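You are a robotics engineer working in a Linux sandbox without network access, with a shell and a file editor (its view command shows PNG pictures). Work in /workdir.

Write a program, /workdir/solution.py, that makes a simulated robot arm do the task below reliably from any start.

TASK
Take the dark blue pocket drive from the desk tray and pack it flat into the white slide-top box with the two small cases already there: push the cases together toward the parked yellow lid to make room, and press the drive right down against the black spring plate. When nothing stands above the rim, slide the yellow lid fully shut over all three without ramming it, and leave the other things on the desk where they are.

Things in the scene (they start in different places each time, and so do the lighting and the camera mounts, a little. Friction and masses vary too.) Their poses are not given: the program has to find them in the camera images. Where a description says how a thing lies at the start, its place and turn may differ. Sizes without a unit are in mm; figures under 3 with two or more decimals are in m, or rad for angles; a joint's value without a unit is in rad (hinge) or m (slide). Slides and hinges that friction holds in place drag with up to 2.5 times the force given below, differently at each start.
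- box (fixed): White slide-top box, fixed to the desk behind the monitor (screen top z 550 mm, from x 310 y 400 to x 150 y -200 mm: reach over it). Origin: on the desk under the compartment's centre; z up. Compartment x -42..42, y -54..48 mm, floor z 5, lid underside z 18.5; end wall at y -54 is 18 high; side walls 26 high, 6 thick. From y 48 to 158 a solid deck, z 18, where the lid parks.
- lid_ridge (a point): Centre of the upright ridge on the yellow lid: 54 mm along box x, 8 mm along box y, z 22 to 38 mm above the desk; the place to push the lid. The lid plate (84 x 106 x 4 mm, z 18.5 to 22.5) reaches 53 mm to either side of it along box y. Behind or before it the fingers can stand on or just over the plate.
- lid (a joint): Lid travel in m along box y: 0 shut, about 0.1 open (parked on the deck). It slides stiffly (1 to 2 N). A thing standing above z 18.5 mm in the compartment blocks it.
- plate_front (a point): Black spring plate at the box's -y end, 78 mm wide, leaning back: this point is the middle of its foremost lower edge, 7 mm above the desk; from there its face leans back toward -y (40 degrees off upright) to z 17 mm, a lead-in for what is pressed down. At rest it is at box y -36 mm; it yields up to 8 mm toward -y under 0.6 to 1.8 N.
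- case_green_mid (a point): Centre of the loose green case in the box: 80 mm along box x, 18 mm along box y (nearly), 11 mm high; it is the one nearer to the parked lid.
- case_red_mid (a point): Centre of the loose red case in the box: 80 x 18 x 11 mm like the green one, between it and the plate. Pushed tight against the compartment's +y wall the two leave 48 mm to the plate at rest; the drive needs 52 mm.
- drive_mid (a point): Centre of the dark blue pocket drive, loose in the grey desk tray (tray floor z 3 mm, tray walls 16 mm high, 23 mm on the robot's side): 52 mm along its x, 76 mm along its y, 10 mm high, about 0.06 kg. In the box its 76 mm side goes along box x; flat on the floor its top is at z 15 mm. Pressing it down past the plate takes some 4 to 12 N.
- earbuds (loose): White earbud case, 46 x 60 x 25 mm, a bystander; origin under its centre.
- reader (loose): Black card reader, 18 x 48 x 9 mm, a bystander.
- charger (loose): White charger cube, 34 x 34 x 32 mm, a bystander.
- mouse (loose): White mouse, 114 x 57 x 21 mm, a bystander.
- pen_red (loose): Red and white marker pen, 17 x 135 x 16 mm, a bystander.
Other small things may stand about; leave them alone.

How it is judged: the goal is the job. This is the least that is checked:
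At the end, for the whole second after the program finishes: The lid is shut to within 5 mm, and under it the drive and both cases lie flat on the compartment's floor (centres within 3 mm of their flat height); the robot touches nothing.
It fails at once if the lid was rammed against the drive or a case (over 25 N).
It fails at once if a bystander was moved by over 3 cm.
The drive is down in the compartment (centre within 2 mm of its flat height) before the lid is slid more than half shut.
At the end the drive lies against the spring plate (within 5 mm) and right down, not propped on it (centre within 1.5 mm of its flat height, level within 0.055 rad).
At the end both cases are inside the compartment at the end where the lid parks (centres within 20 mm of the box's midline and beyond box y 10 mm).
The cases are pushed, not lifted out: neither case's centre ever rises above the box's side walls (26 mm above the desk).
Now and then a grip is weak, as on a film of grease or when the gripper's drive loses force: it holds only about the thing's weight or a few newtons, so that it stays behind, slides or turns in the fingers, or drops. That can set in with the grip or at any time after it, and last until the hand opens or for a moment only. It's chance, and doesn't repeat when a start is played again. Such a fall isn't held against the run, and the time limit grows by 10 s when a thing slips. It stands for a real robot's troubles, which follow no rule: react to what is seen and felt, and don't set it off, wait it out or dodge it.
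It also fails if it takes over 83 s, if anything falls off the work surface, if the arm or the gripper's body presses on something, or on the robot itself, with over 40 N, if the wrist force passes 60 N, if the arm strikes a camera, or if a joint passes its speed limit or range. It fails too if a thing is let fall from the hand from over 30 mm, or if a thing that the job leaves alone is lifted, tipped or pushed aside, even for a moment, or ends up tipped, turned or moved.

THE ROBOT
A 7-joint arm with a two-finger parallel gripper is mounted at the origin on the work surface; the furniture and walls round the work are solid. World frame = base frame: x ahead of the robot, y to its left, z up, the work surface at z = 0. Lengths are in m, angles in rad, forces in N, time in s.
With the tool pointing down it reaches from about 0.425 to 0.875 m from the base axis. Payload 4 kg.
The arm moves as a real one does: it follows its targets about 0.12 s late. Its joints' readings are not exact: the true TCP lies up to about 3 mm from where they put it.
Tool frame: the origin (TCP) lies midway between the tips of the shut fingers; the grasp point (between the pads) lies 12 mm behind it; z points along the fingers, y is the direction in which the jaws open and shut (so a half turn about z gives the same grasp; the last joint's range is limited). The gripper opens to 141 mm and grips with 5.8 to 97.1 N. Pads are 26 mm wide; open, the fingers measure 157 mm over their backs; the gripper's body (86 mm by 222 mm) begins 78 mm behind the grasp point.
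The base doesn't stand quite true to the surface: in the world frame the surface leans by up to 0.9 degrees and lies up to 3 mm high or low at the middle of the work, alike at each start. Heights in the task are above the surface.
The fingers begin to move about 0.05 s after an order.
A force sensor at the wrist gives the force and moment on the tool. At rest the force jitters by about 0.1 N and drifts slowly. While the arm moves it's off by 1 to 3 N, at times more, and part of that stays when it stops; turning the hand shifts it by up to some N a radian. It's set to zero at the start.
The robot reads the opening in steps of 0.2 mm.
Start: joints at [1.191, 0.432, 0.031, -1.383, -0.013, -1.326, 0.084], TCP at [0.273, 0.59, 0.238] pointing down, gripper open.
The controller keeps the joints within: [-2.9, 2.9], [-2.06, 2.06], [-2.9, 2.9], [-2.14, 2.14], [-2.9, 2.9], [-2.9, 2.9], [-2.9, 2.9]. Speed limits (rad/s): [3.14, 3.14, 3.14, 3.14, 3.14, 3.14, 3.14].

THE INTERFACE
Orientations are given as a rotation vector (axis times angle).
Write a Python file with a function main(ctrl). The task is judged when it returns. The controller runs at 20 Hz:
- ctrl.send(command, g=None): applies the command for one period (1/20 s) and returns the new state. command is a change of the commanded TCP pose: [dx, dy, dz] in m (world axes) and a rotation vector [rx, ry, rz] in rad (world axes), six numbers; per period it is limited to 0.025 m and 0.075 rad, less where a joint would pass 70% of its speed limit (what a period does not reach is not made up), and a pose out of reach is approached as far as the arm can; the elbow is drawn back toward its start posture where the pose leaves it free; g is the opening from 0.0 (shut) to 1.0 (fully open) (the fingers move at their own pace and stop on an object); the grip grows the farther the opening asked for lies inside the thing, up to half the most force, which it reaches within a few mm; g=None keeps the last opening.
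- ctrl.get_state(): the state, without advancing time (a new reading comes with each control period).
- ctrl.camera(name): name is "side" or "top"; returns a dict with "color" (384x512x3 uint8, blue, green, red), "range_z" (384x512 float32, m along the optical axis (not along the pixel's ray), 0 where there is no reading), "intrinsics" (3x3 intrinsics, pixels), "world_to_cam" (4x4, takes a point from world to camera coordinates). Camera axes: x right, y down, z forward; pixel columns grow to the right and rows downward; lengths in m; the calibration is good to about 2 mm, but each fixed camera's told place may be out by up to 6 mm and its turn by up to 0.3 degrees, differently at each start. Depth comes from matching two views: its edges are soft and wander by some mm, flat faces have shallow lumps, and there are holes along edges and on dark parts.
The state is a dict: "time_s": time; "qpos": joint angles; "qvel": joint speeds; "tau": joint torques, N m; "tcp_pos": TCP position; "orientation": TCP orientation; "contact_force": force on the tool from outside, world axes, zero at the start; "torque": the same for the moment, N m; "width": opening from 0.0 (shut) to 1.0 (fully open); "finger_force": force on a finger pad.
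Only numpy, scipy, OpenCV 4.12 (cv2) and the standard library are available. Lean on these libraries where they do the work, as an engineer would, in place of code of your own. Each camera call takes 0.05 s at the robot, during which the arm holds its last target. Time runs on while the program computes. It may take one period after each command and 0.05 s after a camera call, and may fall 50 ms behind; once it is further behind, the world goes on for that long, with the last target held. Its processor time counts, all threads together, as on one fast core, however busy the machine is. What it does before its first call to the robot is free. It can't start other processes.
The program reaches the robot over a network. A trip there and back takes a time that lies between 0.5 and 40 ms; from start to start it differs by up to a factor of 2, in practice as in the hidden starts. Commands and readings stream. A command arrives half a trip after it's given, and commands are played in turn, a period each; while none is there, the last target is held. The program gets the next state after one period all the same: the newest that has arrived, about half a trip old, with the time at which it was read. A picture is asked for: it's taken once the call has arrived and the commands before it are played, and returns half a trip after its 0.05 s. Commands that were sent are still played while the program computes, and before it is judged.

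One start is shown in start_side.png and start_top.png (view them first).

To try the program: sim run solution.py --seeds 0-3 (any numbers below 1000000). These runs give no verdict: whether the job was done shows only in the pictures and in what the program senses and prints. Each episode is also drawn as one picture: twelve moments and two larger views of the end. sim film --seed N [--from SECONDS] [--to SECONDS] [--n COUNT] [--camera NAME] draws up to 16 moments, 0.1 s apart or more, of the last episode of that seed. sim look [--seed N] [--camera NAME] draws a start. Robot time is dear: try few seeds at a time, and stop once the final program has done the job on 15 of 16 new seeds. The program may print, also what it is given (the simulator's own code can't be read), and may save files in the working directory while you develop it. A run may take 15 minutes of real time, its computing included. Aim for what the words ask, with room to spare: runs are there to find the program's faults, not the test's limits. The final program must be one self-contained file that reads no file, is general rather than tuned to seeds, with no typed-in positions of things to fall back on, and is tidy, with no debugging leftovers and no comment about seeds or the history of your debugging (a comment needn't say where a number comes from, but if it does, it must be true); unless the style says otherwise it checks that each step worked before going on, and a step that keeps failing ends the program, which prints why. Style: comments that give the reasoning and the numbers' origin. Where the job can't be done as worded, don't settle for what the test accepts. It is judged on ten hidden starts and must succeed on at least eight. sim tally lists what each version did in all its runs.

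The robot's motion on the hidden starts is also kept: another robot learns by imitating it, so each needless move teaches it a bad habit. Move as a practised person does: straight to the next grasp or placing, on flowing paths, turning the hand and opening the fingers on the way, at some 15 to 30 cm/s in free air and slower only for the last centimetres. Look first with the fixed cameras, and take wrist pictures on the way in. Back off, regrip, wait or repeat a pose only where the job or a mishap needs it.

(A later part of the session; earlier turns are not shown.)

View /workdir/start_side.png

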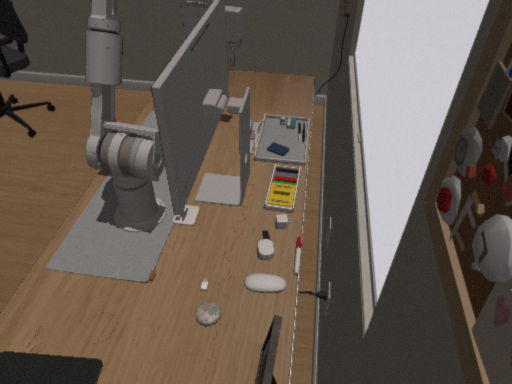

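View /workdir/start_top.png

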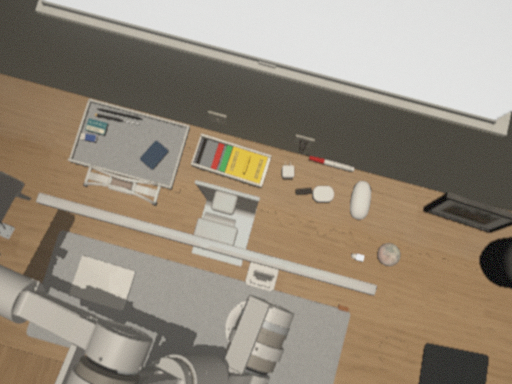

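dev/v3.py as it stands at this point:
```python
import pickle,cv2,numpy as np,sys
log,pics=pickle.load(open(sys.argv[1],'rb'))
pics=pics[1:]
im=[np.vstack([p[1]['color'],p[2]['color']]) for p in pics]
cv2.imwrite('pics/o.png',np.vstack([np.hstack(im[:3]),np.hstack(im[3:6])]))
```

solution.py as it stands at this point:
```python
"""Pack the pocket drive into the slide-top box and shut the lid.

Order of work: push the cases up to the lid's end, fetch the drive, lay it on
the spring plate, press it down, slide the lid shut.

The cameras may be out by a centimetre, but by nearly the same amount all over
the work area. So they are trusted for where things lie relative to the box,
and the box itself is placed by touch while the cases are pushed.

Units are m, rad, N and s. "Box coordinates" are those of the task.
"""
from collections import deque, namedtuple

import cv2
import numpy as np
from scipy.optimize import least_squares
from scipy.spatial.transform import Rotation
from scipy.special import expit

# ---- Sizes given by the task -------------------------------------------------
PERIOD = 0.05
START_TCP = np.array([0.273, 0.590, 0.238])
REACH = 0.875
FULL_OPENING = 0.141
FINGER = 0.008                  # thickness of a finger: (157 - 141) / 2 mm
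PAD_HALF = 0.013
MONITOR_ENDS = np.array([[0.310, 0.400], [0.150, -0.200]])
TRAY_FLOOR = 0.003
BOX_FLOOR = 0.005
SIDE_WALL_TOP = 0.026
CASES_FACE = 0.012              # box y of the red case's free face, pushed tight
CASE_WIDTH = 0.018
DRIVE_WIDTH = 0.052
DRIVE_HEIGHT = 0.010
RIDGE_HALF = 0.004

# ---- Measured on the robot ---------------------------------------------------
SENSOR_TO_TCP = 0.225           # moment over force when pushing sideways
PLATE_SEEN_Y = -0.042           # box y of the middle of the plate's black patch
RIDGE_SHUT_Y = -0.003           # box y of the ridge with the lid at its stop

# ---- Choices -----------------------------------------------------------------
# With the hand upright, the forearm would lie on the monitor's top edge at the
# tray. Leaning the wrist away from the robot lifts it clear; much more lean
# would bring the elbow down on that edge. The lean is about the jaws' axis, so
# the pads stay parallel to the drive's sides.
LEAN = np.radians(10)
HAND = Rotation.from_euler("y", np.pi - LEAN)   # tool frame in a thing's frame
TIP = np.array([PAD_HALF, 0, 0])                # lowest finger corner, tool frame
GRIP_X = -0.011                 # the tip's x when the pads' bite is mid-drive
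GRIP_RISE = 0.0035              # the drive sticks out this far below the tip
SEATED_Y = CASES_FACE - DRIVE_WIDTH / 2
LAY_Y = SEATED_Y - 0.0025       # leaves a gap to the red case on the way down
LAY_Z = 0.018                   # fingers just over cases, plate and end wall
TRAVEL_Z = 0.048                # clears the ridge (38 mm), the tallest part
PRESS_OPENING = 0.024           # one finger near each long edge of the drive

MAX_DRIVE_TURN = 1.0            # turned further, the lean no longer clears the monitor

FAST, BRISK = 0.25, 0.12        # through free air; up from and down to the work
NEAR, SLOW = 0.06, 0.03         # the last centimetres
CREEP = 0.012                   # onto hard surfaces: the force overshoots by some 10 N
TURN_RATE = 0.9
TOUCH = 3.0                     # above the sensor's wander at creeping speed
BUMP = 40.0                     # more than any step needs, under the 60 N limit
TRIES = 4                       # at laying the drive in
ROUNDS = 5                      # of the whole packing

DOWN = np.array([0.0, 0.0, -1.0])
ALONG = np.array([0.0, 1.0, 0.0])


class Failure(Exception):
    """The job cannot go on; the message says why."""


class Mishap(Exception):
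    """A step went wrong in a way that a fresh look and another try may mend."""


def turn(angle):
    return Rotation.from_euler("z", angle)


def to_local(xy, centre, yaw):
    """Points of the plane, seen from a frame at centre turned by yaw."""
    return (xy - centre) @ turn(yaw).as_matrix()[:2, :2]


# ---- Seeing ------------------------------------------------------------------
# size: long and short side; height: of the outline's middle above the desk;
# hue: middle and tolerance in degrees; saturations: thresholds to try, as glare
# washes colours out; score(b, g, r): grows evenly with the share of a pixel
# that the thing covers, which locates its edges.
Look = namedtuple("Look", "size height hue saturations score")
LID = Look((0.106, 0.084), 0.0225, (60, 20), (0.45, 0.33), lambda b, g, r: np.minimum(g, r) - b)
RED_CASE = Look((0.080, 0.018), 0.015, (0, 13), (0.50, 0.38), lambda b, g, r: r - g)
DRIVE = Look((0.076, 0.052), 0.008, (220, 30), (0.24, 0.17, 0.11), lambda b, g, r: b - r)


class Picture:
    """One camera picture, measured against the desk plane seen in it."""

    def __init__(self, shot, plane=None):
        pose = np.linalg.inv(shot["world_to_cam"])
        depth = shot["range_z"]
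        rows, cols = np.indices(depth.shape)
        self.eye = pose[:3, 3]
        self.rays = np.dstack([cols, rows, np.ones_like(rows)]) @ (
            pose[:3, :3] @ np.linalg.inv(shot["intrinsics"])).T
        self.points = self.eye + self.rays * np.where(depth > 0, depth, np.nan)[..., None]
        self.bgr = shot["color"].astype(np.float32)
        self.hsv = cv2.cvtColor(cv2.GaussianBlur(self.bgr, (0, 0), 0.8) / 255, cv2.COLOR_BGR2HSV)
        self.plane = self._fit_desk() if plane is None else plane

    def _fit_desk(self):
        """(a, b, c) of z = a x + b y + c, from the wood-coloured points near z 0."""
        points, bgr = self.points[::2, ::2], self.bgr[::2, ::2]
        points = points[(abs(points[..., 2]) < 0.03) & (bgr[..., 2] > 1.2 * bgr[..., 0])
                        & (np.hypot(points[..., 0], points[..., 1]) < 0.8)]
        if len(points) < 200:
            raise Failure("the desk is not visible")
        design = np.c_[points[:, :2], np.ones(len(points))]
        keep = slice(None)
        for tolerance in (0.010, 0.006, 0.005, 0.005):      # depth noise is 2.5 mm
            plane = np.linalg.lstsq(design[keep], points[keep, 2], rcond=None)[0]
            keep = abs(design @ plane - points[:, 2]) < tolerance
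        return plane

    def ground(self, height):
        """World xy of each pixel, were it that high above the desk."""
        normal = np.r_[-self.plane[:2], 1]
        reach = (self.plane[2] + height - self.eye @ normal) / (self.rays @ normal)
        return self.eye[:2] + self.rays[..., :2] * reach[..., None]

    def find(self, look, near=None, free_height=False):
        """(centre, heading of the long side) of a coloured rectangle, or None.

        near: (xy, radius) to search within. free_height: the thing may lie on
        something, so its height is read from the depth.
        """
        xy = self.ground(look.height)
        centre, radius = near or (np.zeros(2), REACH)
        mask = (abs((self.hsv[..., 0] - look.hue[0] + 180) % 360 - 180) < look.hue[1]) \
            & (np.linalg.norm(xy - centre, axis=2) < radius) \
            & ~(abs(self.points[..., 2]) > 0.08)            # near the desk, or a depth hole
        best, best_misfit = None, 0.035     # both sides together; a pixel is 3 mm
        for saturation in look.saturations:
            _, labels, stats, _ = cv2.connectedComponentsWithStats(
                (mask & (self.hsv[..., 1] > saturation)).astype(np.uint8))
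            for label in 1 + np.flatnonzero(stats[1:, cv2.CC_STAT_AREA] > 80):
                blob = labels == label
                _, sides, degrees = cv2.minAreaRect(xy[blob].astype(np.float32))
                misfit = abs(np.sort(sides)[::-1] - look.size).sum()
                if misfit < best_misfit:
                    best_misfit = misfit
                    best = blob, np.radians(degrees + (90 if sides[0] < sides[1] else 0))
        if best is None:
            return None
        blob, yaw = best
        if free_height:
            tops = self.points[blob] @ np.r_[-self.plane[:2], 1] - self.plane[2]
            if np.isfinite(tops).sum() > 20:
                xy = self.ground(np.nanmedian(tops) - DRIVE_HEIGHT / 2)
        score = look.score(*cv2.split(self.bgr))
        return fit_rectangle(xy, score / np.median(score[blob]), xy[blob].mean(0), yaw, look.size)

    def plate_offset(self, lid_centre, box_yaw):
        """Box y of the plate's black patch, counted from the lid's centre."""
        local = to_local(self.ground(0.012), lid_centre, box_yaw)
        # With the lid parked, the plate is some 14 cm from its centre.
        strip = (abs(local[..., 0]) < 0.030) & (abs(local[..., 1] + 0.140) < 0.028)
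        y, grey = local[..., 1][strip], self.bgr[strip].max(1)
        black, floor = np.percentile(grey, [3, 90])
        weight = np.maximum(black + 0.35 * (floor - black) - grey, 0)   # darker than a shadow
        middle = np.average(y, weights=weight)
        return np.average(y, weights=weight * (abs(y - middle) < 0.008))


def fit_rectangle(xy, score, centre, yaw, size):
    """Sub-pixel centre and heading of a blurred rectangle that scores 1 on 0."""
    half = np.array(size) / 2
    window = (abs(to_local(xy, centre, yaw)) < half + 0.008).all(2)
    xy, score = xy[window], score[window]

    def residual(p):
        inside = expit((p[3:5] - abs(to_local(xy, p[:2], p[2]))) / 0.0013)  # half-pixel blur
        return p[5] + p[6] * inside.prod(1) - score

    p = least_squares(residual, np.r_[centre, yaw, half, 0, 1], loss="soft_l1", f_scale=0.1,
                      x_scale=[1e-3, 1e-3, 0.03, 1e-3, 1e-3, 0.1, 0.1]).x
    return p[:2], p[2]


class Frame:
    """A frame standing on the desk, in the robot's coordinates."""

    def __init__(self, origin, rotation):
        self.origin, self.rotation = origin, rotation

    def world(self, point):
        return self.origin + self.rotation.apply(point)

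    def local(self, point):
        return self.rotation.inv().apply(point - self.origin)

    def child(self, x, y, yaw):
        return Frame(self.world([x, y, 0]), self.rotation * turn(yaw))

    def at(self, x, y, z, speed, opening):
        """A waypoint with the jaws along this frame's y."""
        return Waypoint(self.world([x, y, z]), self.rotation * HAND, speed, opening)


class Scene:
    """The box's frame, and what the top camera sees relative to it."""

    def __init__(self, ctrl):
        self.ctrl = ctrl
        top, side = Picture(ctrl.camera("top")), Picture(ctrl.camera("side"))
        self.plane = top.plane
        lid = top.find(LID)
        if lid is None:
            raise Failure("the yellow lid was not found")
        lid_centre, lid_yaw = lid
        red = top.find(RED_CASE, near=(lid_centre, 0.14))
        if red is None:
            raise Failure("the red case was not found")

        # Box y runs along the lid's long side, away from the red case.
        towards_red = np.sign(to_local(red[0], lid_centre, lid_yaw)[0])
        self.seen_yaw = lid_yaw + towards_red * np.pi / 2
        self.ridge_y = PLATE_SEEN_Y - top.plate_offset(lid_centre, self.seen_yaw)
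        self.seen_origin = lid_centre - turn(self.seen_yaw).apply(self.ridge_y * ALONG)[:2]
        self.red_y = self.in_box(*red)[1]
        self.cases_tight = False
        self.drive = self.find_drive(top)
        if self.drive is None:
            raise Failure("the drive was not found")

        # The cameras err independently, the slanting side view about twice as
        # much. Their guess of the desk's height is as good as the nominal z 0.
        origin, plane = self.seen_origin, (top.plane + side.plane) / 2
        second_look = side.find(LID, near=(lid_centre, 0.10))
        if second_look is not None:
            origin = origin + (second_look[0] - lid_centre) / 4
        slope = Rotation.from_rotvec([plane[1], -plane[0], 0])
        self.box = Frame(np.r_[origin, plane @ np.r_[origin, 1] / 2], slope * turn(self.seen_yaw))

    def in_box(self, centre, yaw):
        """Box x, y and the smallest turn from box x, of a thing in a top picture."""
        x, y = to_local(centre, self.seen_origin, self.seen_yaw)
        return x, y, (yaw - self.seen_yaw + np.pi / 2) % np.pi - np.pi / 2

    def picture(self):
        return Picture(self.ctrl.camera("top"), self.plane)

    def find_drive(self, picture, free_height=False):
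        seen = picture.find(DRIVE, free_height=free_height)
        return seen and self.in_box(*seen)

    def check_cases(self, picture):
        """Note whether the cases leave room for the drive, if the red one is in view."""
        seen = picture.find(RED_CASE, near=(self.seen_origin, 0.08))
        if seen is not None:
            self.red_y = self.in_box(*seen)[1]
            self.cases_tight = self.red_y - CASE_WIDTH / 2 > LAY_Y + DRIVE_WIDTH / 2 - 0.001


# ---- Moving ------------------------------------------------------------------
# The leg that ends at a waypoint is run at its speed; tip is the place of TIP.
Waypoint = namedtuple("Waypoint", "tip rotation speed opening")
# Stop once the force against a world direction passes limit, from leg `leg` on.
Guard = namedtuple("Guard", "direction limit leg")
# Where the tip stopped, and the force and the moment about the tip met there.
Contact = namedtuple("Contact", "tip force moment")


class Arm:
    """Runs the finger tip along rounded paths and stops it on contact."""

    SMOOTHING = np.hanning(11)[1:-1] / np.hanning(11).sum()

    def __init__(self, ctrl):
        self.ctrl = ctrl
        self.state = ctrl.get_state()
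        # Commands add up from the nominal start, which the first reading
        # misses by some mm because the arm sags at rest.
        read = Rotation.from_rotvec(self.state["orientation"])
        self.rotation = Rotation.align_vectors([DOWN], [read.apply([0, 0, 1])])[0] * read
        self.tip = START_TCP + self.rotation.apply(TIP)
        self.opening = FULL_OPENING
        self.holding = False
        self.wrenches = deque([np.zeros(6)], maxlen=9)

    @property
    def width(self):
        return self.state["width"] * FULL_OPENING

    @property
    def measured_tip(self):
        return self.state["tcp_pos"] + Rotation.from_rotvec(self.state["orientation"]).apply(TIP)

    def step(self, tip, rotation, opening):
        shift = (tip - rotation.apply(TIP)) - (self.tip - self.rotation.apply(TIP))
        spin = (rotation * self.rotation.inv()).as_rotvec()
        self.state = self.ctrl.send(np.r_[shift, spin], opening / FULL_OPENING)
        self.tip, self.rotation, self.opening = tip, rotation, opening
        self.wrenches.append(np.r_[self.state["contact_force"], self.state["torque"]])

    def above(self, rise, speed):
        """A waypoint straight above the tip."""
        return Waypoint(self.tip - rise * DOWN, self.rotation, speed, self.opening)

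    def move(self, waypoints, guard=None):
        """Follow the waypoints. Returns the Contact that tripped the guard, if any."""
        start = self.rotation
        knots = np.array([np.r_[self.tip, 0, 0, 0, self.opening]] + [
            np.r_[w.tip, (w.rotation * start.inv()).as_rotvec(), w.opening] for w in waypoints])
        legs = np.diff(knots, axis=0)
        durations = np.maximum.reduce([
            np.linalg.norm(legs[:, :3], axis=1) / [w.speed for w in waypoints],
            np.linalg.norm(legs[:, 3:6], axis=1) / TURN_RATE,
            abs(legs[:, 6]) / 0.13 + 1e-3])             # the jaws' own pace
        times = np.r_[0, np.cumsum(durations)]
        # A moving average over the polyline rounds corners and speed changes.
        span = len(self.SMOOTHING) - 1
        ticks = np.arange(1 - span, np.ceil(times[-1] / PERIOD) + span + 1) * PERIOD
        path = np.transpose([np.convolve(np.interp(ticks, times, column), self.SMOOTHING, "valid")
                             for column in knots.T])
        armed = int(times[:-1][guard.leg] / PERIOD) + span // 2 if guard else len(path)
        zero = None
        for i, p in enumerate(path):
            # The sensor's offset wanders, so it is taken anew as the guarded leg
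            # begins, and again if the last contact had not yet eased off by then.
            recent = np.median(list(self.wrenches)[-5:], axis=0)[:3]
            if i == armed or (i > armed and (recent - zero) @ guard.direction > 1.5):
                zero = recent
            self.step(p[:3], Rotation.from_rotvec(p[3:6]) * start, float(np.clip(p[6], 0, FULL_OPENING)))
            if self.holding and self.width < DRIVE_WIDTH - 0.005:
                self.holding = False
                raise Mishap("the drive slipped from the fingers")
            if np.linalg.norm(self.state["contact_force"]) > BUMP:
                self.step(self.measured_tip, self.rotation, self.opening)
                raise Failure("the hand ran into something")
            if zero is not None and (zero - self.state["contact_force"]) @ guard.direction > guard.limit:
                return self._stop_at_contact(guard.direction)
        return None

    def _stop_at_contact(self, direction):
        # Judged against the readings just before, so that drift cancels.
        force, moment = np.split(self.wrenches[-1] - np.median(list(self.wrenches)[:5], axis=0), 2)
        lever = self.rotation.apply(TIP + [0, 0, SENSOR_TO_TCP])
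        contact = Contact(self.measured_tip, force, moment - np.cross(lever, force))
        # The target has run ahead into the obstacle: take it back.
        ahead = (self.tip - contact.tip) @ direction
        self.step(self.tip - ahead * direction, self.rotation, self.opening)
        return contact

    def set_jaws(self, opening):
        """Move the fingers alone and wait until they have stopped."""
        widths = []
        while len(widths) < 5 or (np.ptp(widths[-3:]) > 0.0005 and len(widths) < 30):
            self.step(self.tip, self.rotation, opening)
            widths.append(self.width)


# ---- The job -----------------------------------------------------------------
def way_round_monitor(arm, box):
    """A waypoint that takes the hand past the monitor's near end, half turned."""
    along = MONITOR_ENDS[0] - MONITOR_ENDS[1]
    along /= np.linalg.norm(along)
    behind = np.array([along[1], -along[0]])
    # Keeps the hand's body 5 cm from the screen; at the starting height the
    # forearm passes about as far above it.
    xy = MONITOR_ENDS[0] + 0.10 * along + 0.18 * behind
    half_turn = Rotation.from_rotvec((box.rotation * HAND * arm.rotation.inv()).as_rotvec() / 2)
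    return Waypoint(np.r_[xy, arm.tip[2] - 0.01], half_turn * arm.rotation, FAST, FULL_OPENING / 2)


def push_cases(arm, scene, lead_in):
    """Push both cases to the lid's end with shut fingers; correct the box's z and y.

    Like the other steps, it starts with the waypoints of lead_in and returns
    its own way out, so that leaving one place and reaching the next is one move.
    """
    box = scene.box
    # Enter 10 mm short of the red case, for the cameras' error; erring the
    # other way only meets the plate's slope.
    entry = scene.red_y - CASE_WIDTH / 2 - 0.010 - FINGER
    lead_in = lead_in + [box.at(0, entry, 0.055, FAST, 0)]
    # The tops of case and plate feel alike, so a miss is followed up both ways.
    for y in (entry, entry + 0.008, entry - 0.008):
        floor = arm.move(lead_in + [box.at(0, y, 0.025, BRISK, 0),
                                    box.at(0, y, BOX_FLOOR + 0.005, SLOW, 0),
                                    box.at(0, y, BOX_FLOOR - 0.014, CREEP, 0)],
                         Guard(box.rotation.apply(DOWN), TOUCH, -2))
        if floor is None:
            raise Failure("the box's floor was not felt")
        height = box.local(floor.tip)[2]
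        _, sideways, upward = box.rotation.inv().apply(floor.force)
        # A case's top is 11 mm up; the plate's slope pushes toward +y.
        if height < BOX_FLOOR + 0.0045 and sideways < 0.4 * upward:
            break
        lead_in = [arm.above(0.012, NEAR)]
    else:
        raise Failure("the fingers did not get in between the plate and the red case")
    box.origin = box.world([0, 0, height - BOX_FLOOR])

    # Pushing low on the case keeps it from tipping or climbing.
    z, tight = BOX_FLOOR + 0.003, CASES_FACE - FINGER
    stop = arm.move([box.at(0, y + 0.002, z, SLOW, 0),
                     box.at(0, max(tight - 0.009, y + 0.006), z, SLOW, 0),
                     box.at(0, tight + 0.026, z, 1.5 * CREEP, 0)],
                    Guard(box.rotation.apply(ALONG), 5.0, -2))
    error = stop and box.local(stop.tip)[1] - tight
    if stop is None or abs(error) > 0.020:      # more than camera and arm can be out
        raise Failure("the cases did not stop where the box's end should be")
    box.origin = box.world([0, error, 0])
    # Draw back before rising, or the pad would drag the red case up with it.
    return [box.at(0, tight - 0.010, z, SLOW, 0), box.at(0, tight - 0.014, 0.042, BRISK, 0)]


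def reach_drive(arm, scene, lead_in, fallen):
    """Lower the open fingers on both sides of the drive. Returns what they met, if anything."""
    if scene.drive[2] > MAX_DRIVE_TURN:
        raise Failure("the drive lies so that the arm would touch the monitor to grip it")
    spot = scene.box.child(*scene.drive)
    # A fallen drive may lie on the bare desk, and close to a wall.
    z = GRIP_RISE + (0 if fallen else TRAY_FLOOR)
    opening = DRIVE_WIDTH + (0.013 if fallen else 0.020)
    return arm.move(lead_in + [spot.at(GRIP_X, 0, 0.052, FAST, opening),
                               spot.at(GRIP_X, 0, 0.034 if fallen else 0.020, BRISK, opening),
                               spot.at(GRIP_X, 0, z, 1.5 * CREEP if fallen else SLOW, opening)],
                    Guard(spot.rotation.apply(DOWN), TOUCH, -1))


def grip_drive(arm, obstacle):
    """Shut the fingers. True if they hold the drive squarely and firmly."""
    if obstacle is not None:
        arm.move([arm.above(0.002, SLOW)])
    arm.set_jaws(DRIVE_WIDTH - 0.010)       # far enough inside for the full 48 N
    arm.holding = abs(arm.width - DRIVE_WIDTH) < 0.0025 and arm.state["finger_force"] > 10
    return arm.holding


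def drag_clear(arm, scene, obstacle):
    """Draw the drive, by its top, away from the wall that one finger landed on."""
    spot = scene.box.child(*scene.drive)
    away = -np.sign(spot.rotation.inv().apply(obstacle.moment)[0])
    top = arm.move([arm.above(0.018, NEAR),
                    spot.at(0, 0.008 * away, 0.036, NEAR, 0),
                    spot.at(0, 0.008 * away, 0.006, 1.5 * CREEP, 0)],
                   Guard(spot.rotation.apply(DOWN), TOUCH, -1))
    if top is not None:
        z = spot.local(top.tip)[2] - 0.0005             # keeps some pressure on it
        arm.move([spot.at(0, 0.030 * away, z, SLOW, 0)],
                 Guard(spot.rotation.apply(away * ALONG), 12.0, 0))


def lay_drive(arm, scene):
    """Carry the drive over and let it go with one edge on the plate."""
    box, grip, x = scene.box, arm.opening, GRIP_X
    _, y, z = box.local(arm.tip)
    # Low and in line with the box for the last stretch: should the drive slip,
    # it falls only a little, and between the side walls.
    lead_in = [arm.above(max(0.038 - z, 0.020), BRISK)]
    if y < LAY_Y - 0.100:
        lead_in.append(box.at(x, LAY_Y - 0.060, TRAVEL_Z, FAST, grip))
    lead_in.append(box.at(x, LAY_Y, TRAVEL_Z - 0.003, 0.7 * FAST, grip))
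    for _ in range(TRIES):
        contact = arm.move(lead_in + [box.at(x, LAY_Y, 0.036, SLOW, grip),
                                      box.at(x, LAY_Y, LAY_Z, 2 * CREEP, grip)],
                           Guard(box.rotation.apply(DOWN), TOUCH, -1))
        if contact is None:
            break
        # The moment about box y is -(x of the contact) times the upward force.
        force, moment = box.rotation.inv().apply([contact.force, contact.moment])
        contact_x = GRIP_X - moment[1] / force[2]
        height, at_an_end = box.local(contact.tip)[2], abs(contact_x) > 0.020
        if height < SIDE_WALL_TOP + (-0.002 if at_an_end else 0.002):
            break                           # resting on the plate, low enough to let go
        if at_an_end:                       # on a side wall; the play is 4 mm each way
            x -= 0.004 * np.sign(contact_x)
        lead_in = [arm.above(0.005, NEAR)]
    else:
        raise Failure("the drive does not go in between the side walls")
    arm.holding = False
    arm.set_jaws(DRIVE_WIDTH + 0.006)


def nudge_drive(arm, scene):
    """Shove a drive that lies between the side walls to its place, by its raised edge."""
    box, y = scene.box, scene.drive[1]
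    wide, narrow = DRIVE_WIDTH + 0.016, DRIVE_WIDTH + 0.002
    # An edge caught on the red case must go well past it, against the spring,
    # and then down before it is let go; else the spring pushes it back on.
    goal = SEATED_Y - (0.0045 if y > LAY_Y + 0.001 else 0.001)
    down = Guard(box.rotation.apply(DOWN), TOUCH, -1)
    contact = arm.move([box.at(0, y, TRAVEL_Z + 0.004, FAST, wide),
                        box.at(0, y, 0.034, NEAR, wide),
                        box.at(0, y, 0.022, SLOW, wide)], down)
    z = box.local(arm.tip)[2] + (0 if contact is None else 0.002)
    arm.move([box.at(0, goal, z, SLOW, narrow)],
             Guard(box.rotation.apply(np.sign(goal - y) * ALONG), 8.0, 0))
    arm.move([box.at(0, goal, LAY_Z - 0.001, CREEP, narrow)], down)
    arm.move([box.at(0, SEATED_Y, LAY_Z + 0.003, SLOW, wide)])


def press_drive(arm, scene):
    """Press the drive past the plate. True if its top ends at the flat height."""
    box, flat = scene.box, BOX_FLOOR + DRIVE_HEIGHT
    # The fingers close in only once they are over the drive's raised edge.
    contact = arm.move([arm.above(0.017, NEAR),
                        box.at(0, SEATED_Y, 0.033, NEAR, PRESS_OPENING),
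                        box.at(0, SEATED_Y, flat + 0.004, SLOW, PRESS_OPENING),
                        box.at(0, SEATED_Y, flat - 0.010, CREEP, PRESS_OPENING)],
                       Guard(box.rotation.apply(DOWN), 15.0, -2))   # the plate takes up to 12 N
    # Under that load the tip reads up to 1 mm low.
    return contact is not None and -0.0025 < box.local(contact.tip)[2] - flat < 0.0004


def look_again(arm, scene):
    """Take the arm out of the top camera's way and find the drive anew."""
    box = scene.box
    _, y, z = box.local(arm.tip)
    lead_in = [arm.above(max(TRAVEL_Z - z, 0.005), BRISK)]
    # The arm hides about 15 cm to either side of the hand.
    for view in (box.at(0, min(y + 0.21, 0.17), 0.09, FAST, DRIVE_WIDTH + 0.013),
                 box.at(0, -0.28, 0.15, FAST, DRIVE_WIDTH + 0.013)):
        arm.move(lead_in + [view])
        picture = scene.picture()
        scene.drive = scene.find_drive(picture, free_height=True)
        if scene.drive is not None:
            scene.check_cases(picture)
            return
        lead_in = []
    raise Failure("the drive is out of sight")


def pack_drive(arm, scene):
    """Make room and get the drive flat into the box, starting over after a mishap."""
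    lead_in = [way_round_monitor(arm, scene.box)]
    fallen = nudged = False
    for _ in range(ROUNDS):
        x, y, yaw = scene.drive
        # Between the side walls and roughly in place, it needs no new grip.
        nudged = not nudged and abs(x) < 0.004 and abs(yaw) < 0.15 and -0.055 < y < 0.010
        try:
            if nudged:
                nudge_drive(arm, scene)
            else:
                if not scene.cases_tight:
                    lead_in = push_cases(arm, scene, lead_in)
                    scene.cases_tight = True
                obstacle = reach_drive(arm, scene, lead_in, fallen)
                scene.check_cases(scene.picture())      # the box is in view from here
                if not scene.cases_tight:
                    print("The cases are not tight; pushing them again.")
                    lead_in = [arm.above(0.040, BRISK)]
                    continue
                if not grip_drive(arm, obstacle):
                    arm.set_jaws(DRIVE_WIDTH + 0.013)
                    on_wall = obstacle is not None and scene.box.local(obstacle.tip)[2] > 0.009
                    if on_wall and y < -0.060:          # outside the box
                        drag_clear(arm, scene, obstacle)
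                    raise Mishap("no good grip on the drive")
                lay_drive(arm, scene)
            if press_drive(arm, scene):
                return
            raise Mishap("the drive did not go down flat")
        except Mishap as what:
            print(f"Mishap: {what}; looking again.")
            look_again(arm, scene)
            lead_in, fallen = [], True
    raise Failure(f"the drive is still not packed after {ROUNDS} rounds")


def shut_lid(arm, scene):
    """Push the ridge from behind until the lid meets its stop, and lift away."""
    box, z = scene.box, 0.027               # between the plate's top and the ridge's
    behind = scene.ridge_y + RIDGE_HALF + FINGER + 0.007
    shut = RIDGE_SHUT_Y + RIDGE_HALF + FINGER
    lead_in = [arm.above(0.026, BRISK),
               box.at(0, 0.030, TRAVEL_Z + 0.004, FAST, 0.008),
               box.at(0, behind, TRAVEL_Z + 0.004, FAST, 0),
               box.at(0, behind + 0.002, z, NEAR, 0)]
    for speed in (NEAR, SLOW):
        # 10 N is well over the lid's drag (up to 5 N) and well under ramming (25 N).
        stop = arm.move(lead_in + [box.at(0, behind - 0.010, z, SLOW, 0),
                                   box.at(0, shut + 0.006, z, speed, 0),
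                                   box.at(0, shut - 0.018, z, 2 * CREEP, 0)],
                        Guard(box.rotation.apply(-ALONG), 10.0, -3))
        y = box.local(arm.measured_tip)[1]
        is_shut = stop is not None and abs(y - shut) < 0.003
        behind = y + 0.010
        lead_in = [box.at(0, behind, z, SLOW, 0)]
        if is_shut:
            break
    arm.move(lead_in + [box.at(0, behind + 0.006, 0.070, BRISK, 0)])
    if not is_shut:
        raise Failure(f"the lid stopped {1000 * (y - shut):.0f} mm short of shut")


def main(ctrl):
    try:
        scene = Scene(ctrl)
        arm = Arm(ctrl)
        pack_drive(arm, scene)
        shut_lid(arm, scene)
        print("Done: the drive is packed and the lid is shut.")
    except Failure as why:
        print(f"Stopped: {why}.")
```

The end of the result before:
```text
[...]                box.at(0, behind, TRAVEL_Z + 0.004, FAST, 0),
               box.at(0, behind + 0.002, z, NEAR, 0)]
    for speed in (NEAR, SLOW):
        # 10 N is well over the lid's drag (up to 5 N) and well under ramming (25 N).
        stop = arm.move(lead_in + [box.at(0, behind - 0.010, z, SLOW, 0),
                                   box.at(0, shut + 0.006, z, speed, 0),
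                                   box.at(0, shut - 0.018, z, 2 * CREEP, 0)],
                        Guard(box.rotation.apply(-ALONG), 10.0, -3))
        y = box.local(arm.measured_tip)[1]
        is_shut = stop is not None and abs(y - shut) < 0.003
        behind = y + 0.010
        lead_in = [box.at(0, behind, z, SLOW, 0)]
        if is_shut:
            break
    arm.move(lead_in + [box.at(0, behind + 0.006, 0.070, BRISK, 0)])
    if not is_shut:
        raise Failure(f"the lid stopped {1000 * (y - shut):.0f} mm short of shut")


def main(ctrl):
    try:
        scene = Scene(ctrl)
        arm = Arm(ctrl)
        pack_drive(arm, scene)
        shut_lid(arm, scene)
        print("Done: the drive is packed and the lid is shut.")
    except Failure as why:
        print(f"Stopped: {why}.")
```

```bash
cd /workdir; python3 - <<'E'
s=open('solution.py').read()
def rep(a,b):
    global s
    assert a in s,a
    s=s.replace(a,b)
rep('''    Like the other steps, it starts with the waypoints of lead_in and returns
    its own way out, so that leaving one place and reaching the next is one move.''','''    It starts with the waypoints of lead_in and returns those of its way out,
    so that leaving one place and reaching the next is one flowing move.''')
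rep('''    # Enter 10 mm short of the red case, for the cameras' error; erring the
    # other way only meets the plate's slope.''','''    # Enter 10 mm short of the red case, for the cameras' error. There is less
    # room on the other side, but the plate leans back and yields.''')
rep('''    # Keeps the hand's body 5 cm from the screen; at the starting height the
    # forearm passes about as far above it.''','''    # Swings the hand wide of the screen's edge; near the starting height the
    # forearm passes some 4 cm above it.''')
rep('''one finger near each long edge of the drive

MAX_DRIVE_TURN = 1.0            # turned further, the lean no longer clears the monitor''','''one finger near each long edge of the drive
MAX_DRIVE_TURN = 1.0            # beyond it the hand leans along the monitor, not away''')
rep("the drive lies so that the arm would touch the monitor to grip it","the drive is turned too far to grip with the arm clear of the monitor")
rep("# 10 N is well over","# 10 N is well over")
rep('''box, z = scene.box, 0.027               # between the plate's top and the ridge's''','''box, z = scene.box, 0.027               # over the lid's plate, low on the ridge''')
open('solution.py','w').write(s)
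E
sim run solution.py --seeds 2000-2007
```

```text
seed 2000: ran (20.75 s, 0.09 s of it while the program computed)
  peaks (forces smoothed over 0.04 s; joint_speed as a share of its limit): {'wrist_N': 22.42, 'joint_speed': 0.17}
  printed:
    Done: the drive is packed and the lid is shut.
seed 2001: ran (21.13 s, 0.08 s of it while the program computed)
  peaks (forces smoothed over 0.04 s; joint_speed as a share of its limit): {'wrist_N': 21.53, 'joint_speed': 0.16}
  printed:
    Done: the drive is packed and the lid is shut.
seed 2002: ran (20.67 s, 0.11 s of it while the program computed)
  peaks (forces smoothed over 0.04 s; joint_speed as a share of its limit): {'wrist_N': 21.5, 'joint_speed': 0.29}
  printed:
    Done: the drive is packed and the lid is shut.
seed 2003: ran (20.32 s, 0.07 s of it while the program computed)
  peaks (forces smoothed over 0.04 s; joint_speed as a share of its limit): {'wrist_N': 22.69, 'joint_speed': 0.27}
  printed:
    Done: the drive is packed and the lid is shut.
seed 2004: ran (21.14 s, 0.07 s of it while the program computed)
  peaks (forces smoothed over 0.04 s; joint_speed as a share of its limit): {'wrist_N': 22.61, 'joint_speed': 0.16}
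  printed:
    Done: the drive is packed and the lid is shut.
seed 2005: ran (21.67 s, 0.07 s of it while the program computed)
  peaks (forces smoothed over 0.04 s; joint_speed as a share of its limit): {'wrist_N': 19.69, 'joint_speed': 0.17}
  printed:
    Done: the drive is packed and the lid is shut.
seed 2006: ran (20.79 s, 0.08 s of it while the program computed)
  peaks (forces smoothed over 0.04 s; joint_speed as a share of its limit): {'wrist_N': 20.82, 'joint_speed': 0.16}
  printed:
    Done: the drive is packed and the lid is shut.
seed 2007: ran (20.84 s, 0.09 s of it while the program computed)
  peaks (forces smoothed over 0.04 s; joint_speed as a share of its limit): {'wrist_N': 21.85, 'joint_speed': 0.17}
  printed:
    Done: the drive is packed and the lid is shut.
seed 2000 drawn, picture: /workdir/pics/film_44_2000.png
seed 2001 drawn, picture: /workdir/pics/film_44_2001.png
seed 2002 drawn, picture: /workdir/pics/film_44_2002.png
seed 2003 drawn, picture: /workdir/pics/film_44_2003.png
seed 2004 drawn, picture: /workdir/pics/film_44_2004.png
seed 2005 drawn, picture: /workdir/pics/film_44_2005.png
seed 2006 drawn, picture: /workdir/pics/film_44_2006.png
seed 2007 drawn, picture: /workdir/pics/film_44_2007.png
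8 run
```

```bash
cd /workdir; sim run solution.py --seeds 2008-2015 | grep -v drawn; python3 - <<'E'
import cv2,glob,numpy as np
fs=sorted(glob.glob('pics/film_*_20[01][0-9].png'),key=lambda f:f[-8:]); print(len(fs))
T=[]
for f in fs:
    im=cv2.imread(f); a=cv2.resize(im[760:980,80:480],None,fx=.9,fy=.9); b=cv2.resize(np.clip(im[790:1010,850:990]*1.4,0,255).astype('uint8'),None,fx=.9,fy=.9)
    t=np.hstack([a,b]); cv2.putText(t,f[-8:-4],(2,14),0,.5,(0,255,255)); T.append(t)
cv2.imwrite('pics/o.png',np.vstack([np.hstack(T[i:i+4]) for i in range(0,len(T)//4*4,4)]))
E
sim tally | tail -8
```

View /workdir/pics/o.png

```text
seed 2008: ran (20.27 s, 0.07 s of it while the program computed)
  peaks (forces smoothed over 0.04 s; joint_speed as a share of its limit): {'wrist_N': 22.07, 'joint_speed': 0.17}
  printed:
    Done: the drive is packed and the lid is shut.
seed 2009: ran (21.65 s, 0.08 s of it while the program computed)
  peaks (forces smoothed over 0.04 s; joint_speed as a share of its limit): {'wrist_N': 20.46, 'joint_speed': 0.15}
  printed:
    Done: the drive is packed and the lid is shut.
seed 2010: ran (21.27 s, 0.07 s of it while the program computed)
  peaks (forces smoothed over 0.04 s; joint_speed as a share of its limit): {'wrist_N': 20.88, 'joint_speed': 0.16}
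  printed:
    Done: the drive is packed and the lid is shut.
seed 2011: ran (20.77 s, 0.07 s of it while the program computed)
  peaks (forces smoothed over 0.04 s; joint_speed as a share of its limit): {'wrist_N': 22.33, 'joint_speed': 0.17}
  printed:
    Done: the drive is packed and the lid is shut.
seed 2012: ran (26.99 s, 0.09 s of it while the program computed)
  peaks (forces smoothed over 0.04 s; joint_speed as a share of its limit): {'wrist_N': 19.77, 'joint_speed': 0.23}
  printed:
    Mishap: the drive slipped from the fingers; looking again.
    Done: the drive is packed and the lid is shut.
seed 2013: ran (21.08 s, 0.09 s of it while the program computed)
  peaks (forces smoothed over 0.04 s; joint_speed as a share of its limit): {'wrist_N': 20.6, 'joint_speed': 0.16}
  printed:
    Done: the drive is packed and the lid is shut.
seed 2014: ran (21.59 s, 0.07 s of it while the program computed)
  peaks (forces smoothed over 0.04 s; joint_speed as a share of its limit): {'wrist_N': 22.66, 'joint_speed': 0.17}
  printed:
    Done: the drive is packed and the lid is shut.
seed 2015: ran (20.61 s, 0.06 s of it while the program computed)
  peaks (forces smoothed over 0.04 s; joint_speed as a share of its limit): {'wrist_N': 21.67, 'joint_speed': 0.16}
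  printed:
    Done: the drive is packed and the lid is shut.
8 run
16
version 9, dev/i_d.py: 1 runs, on seeds 3; peak wrist force 24 N, highest fall 18 mm, largest shift of a thing to be left alone 0 mm
version 10, dev/i_e.py: 1 runs, on seeds 7; peak wrist force 29 N, highest fall 1 mm, largest shift of a thing to be left alone 0 mm
version 11, dev/i_f.py: 2 runs, on seeds 9; peak wrist force 25 N, highest fall 4 mm, largest shift of a thing to be left alone 0 mm
version 12, dev/i_e.py: 2 runs, on seeds 7; peak wrist force 24 N, highest fall 1 mm, largest shift of a thing to be left alone 0 mm
version 13, dev/i_g.py: 2 runs, on seeds 1; peak wrist force 23 N, highest fall 0 mm, largest shift of a thing to be left alone 0 mm
version 14, dev/i_h.py: 1 runs, on seeds 6; peak wrist force 20 N, highest fall 11 mm, largest shift of a thing to be left alone 0 mm
version 15, dev/i_i.py: 1 runs, on seeds 4; peak wrist force 21 N, highest fall 10 mm, largest shift of a thing to be left alone 0 mm
version 16, solution.py as it stands: 16 runs, on seeds 2000-2015; peak wrist force 23 N, highest fall 2 mm, largest shift of a thing to be left alone 0 mm
```

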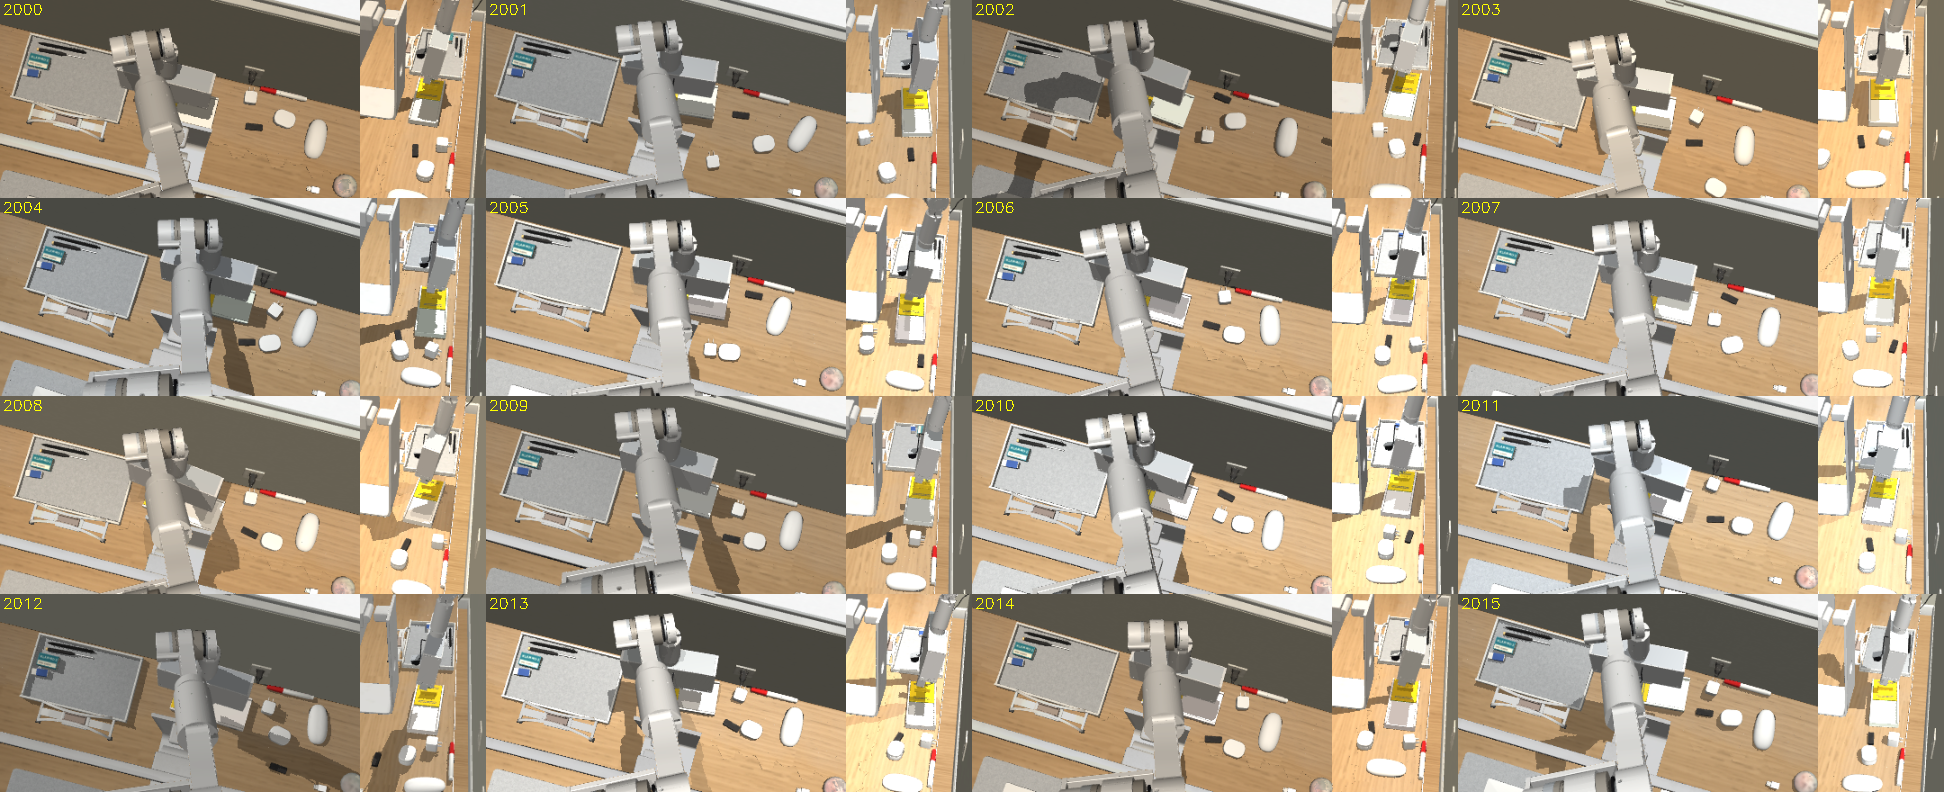

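```bash
cd /workdir; sim tally; grep -n "print(\|open(" solution.py
```

```text
versions 1-4: 9 runs
version 5, dev/wrap.py: 14 runs, on seeds 1-9,100,106,111,135; peak wrist force 39 N, highest fall 2 mm, largest shift of a thing to be left alone 0 mm
version 6, dev/i_a.py: 1 runs, on seeds 2; peak wrist force 20 N, highest fall 3 mm, largest shift of a thing to be left alone 0 mm
version 7, dev/i_b.py: 1 runs, on seeds 5; peak wrist force 22 N, highest fall 14 mm, largest shift of a thing to be left alone 0 mm
version 8, dev/i_c.py: 1 runs, on seeds 2; peak wrist force 21 N, highest fall 24 mm, largest shift of a thing to be left alone 0 mm
version 9, dev/i_d.py: 1 runs, on seeds 3; peak wrist force 24 N, highest fall 18 mm, largest shift of a thing to be left alone 0 mm
version 10, dev/i_e.py: 1 runs, on seeds 7; peak wrist force 29 N, highest fall 1 mm, largest shift of a thing to be left alone 0 mm
version 11, dev/i_f.py: 2 runs, on seeds 9; peak wrist force 25 N, highest fall 4 mm, largest shift of a thing to be left alone 0 mm
version 12, dev/i_e.py: 2 runs, on seeds 7; peak wrist force 24 N, highest fall 1 mm, largest shift of a thing to be left alone 0 mm
version 13, dev/i_g.py: 2 runs, on seeds 1; peak wrist force 23 N, highest fall 0 mm, largest shift of a thing to be left alone 0 mm
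version 14, dev/i_h.py: 1 runs, on seeds 6; peak wrist force 20 N, highest fall 11 mm, largest shift of a thing to be left alone 0 mm
version 15, dev/i_i.py: 1 runs, on seeds 4; peak wrist force 21 N, highest fall 10 mm, largest shift of a thing to be left alone 0 mm
version 16, solution.py as it stands: 16 runs, on seeds 2000-2015; peak wrist force 23 N, highest fall 2 mm, largest shift of a thing to be left alone 0 mm
558:                    print("The cases are not tight; pushing them again.")
572:            print(f"Mishap: {what}; looking again.")
610:        print("Done: the drive is packed and the lid is shut.")
612:        print(f"Stopped: {why}.")
```

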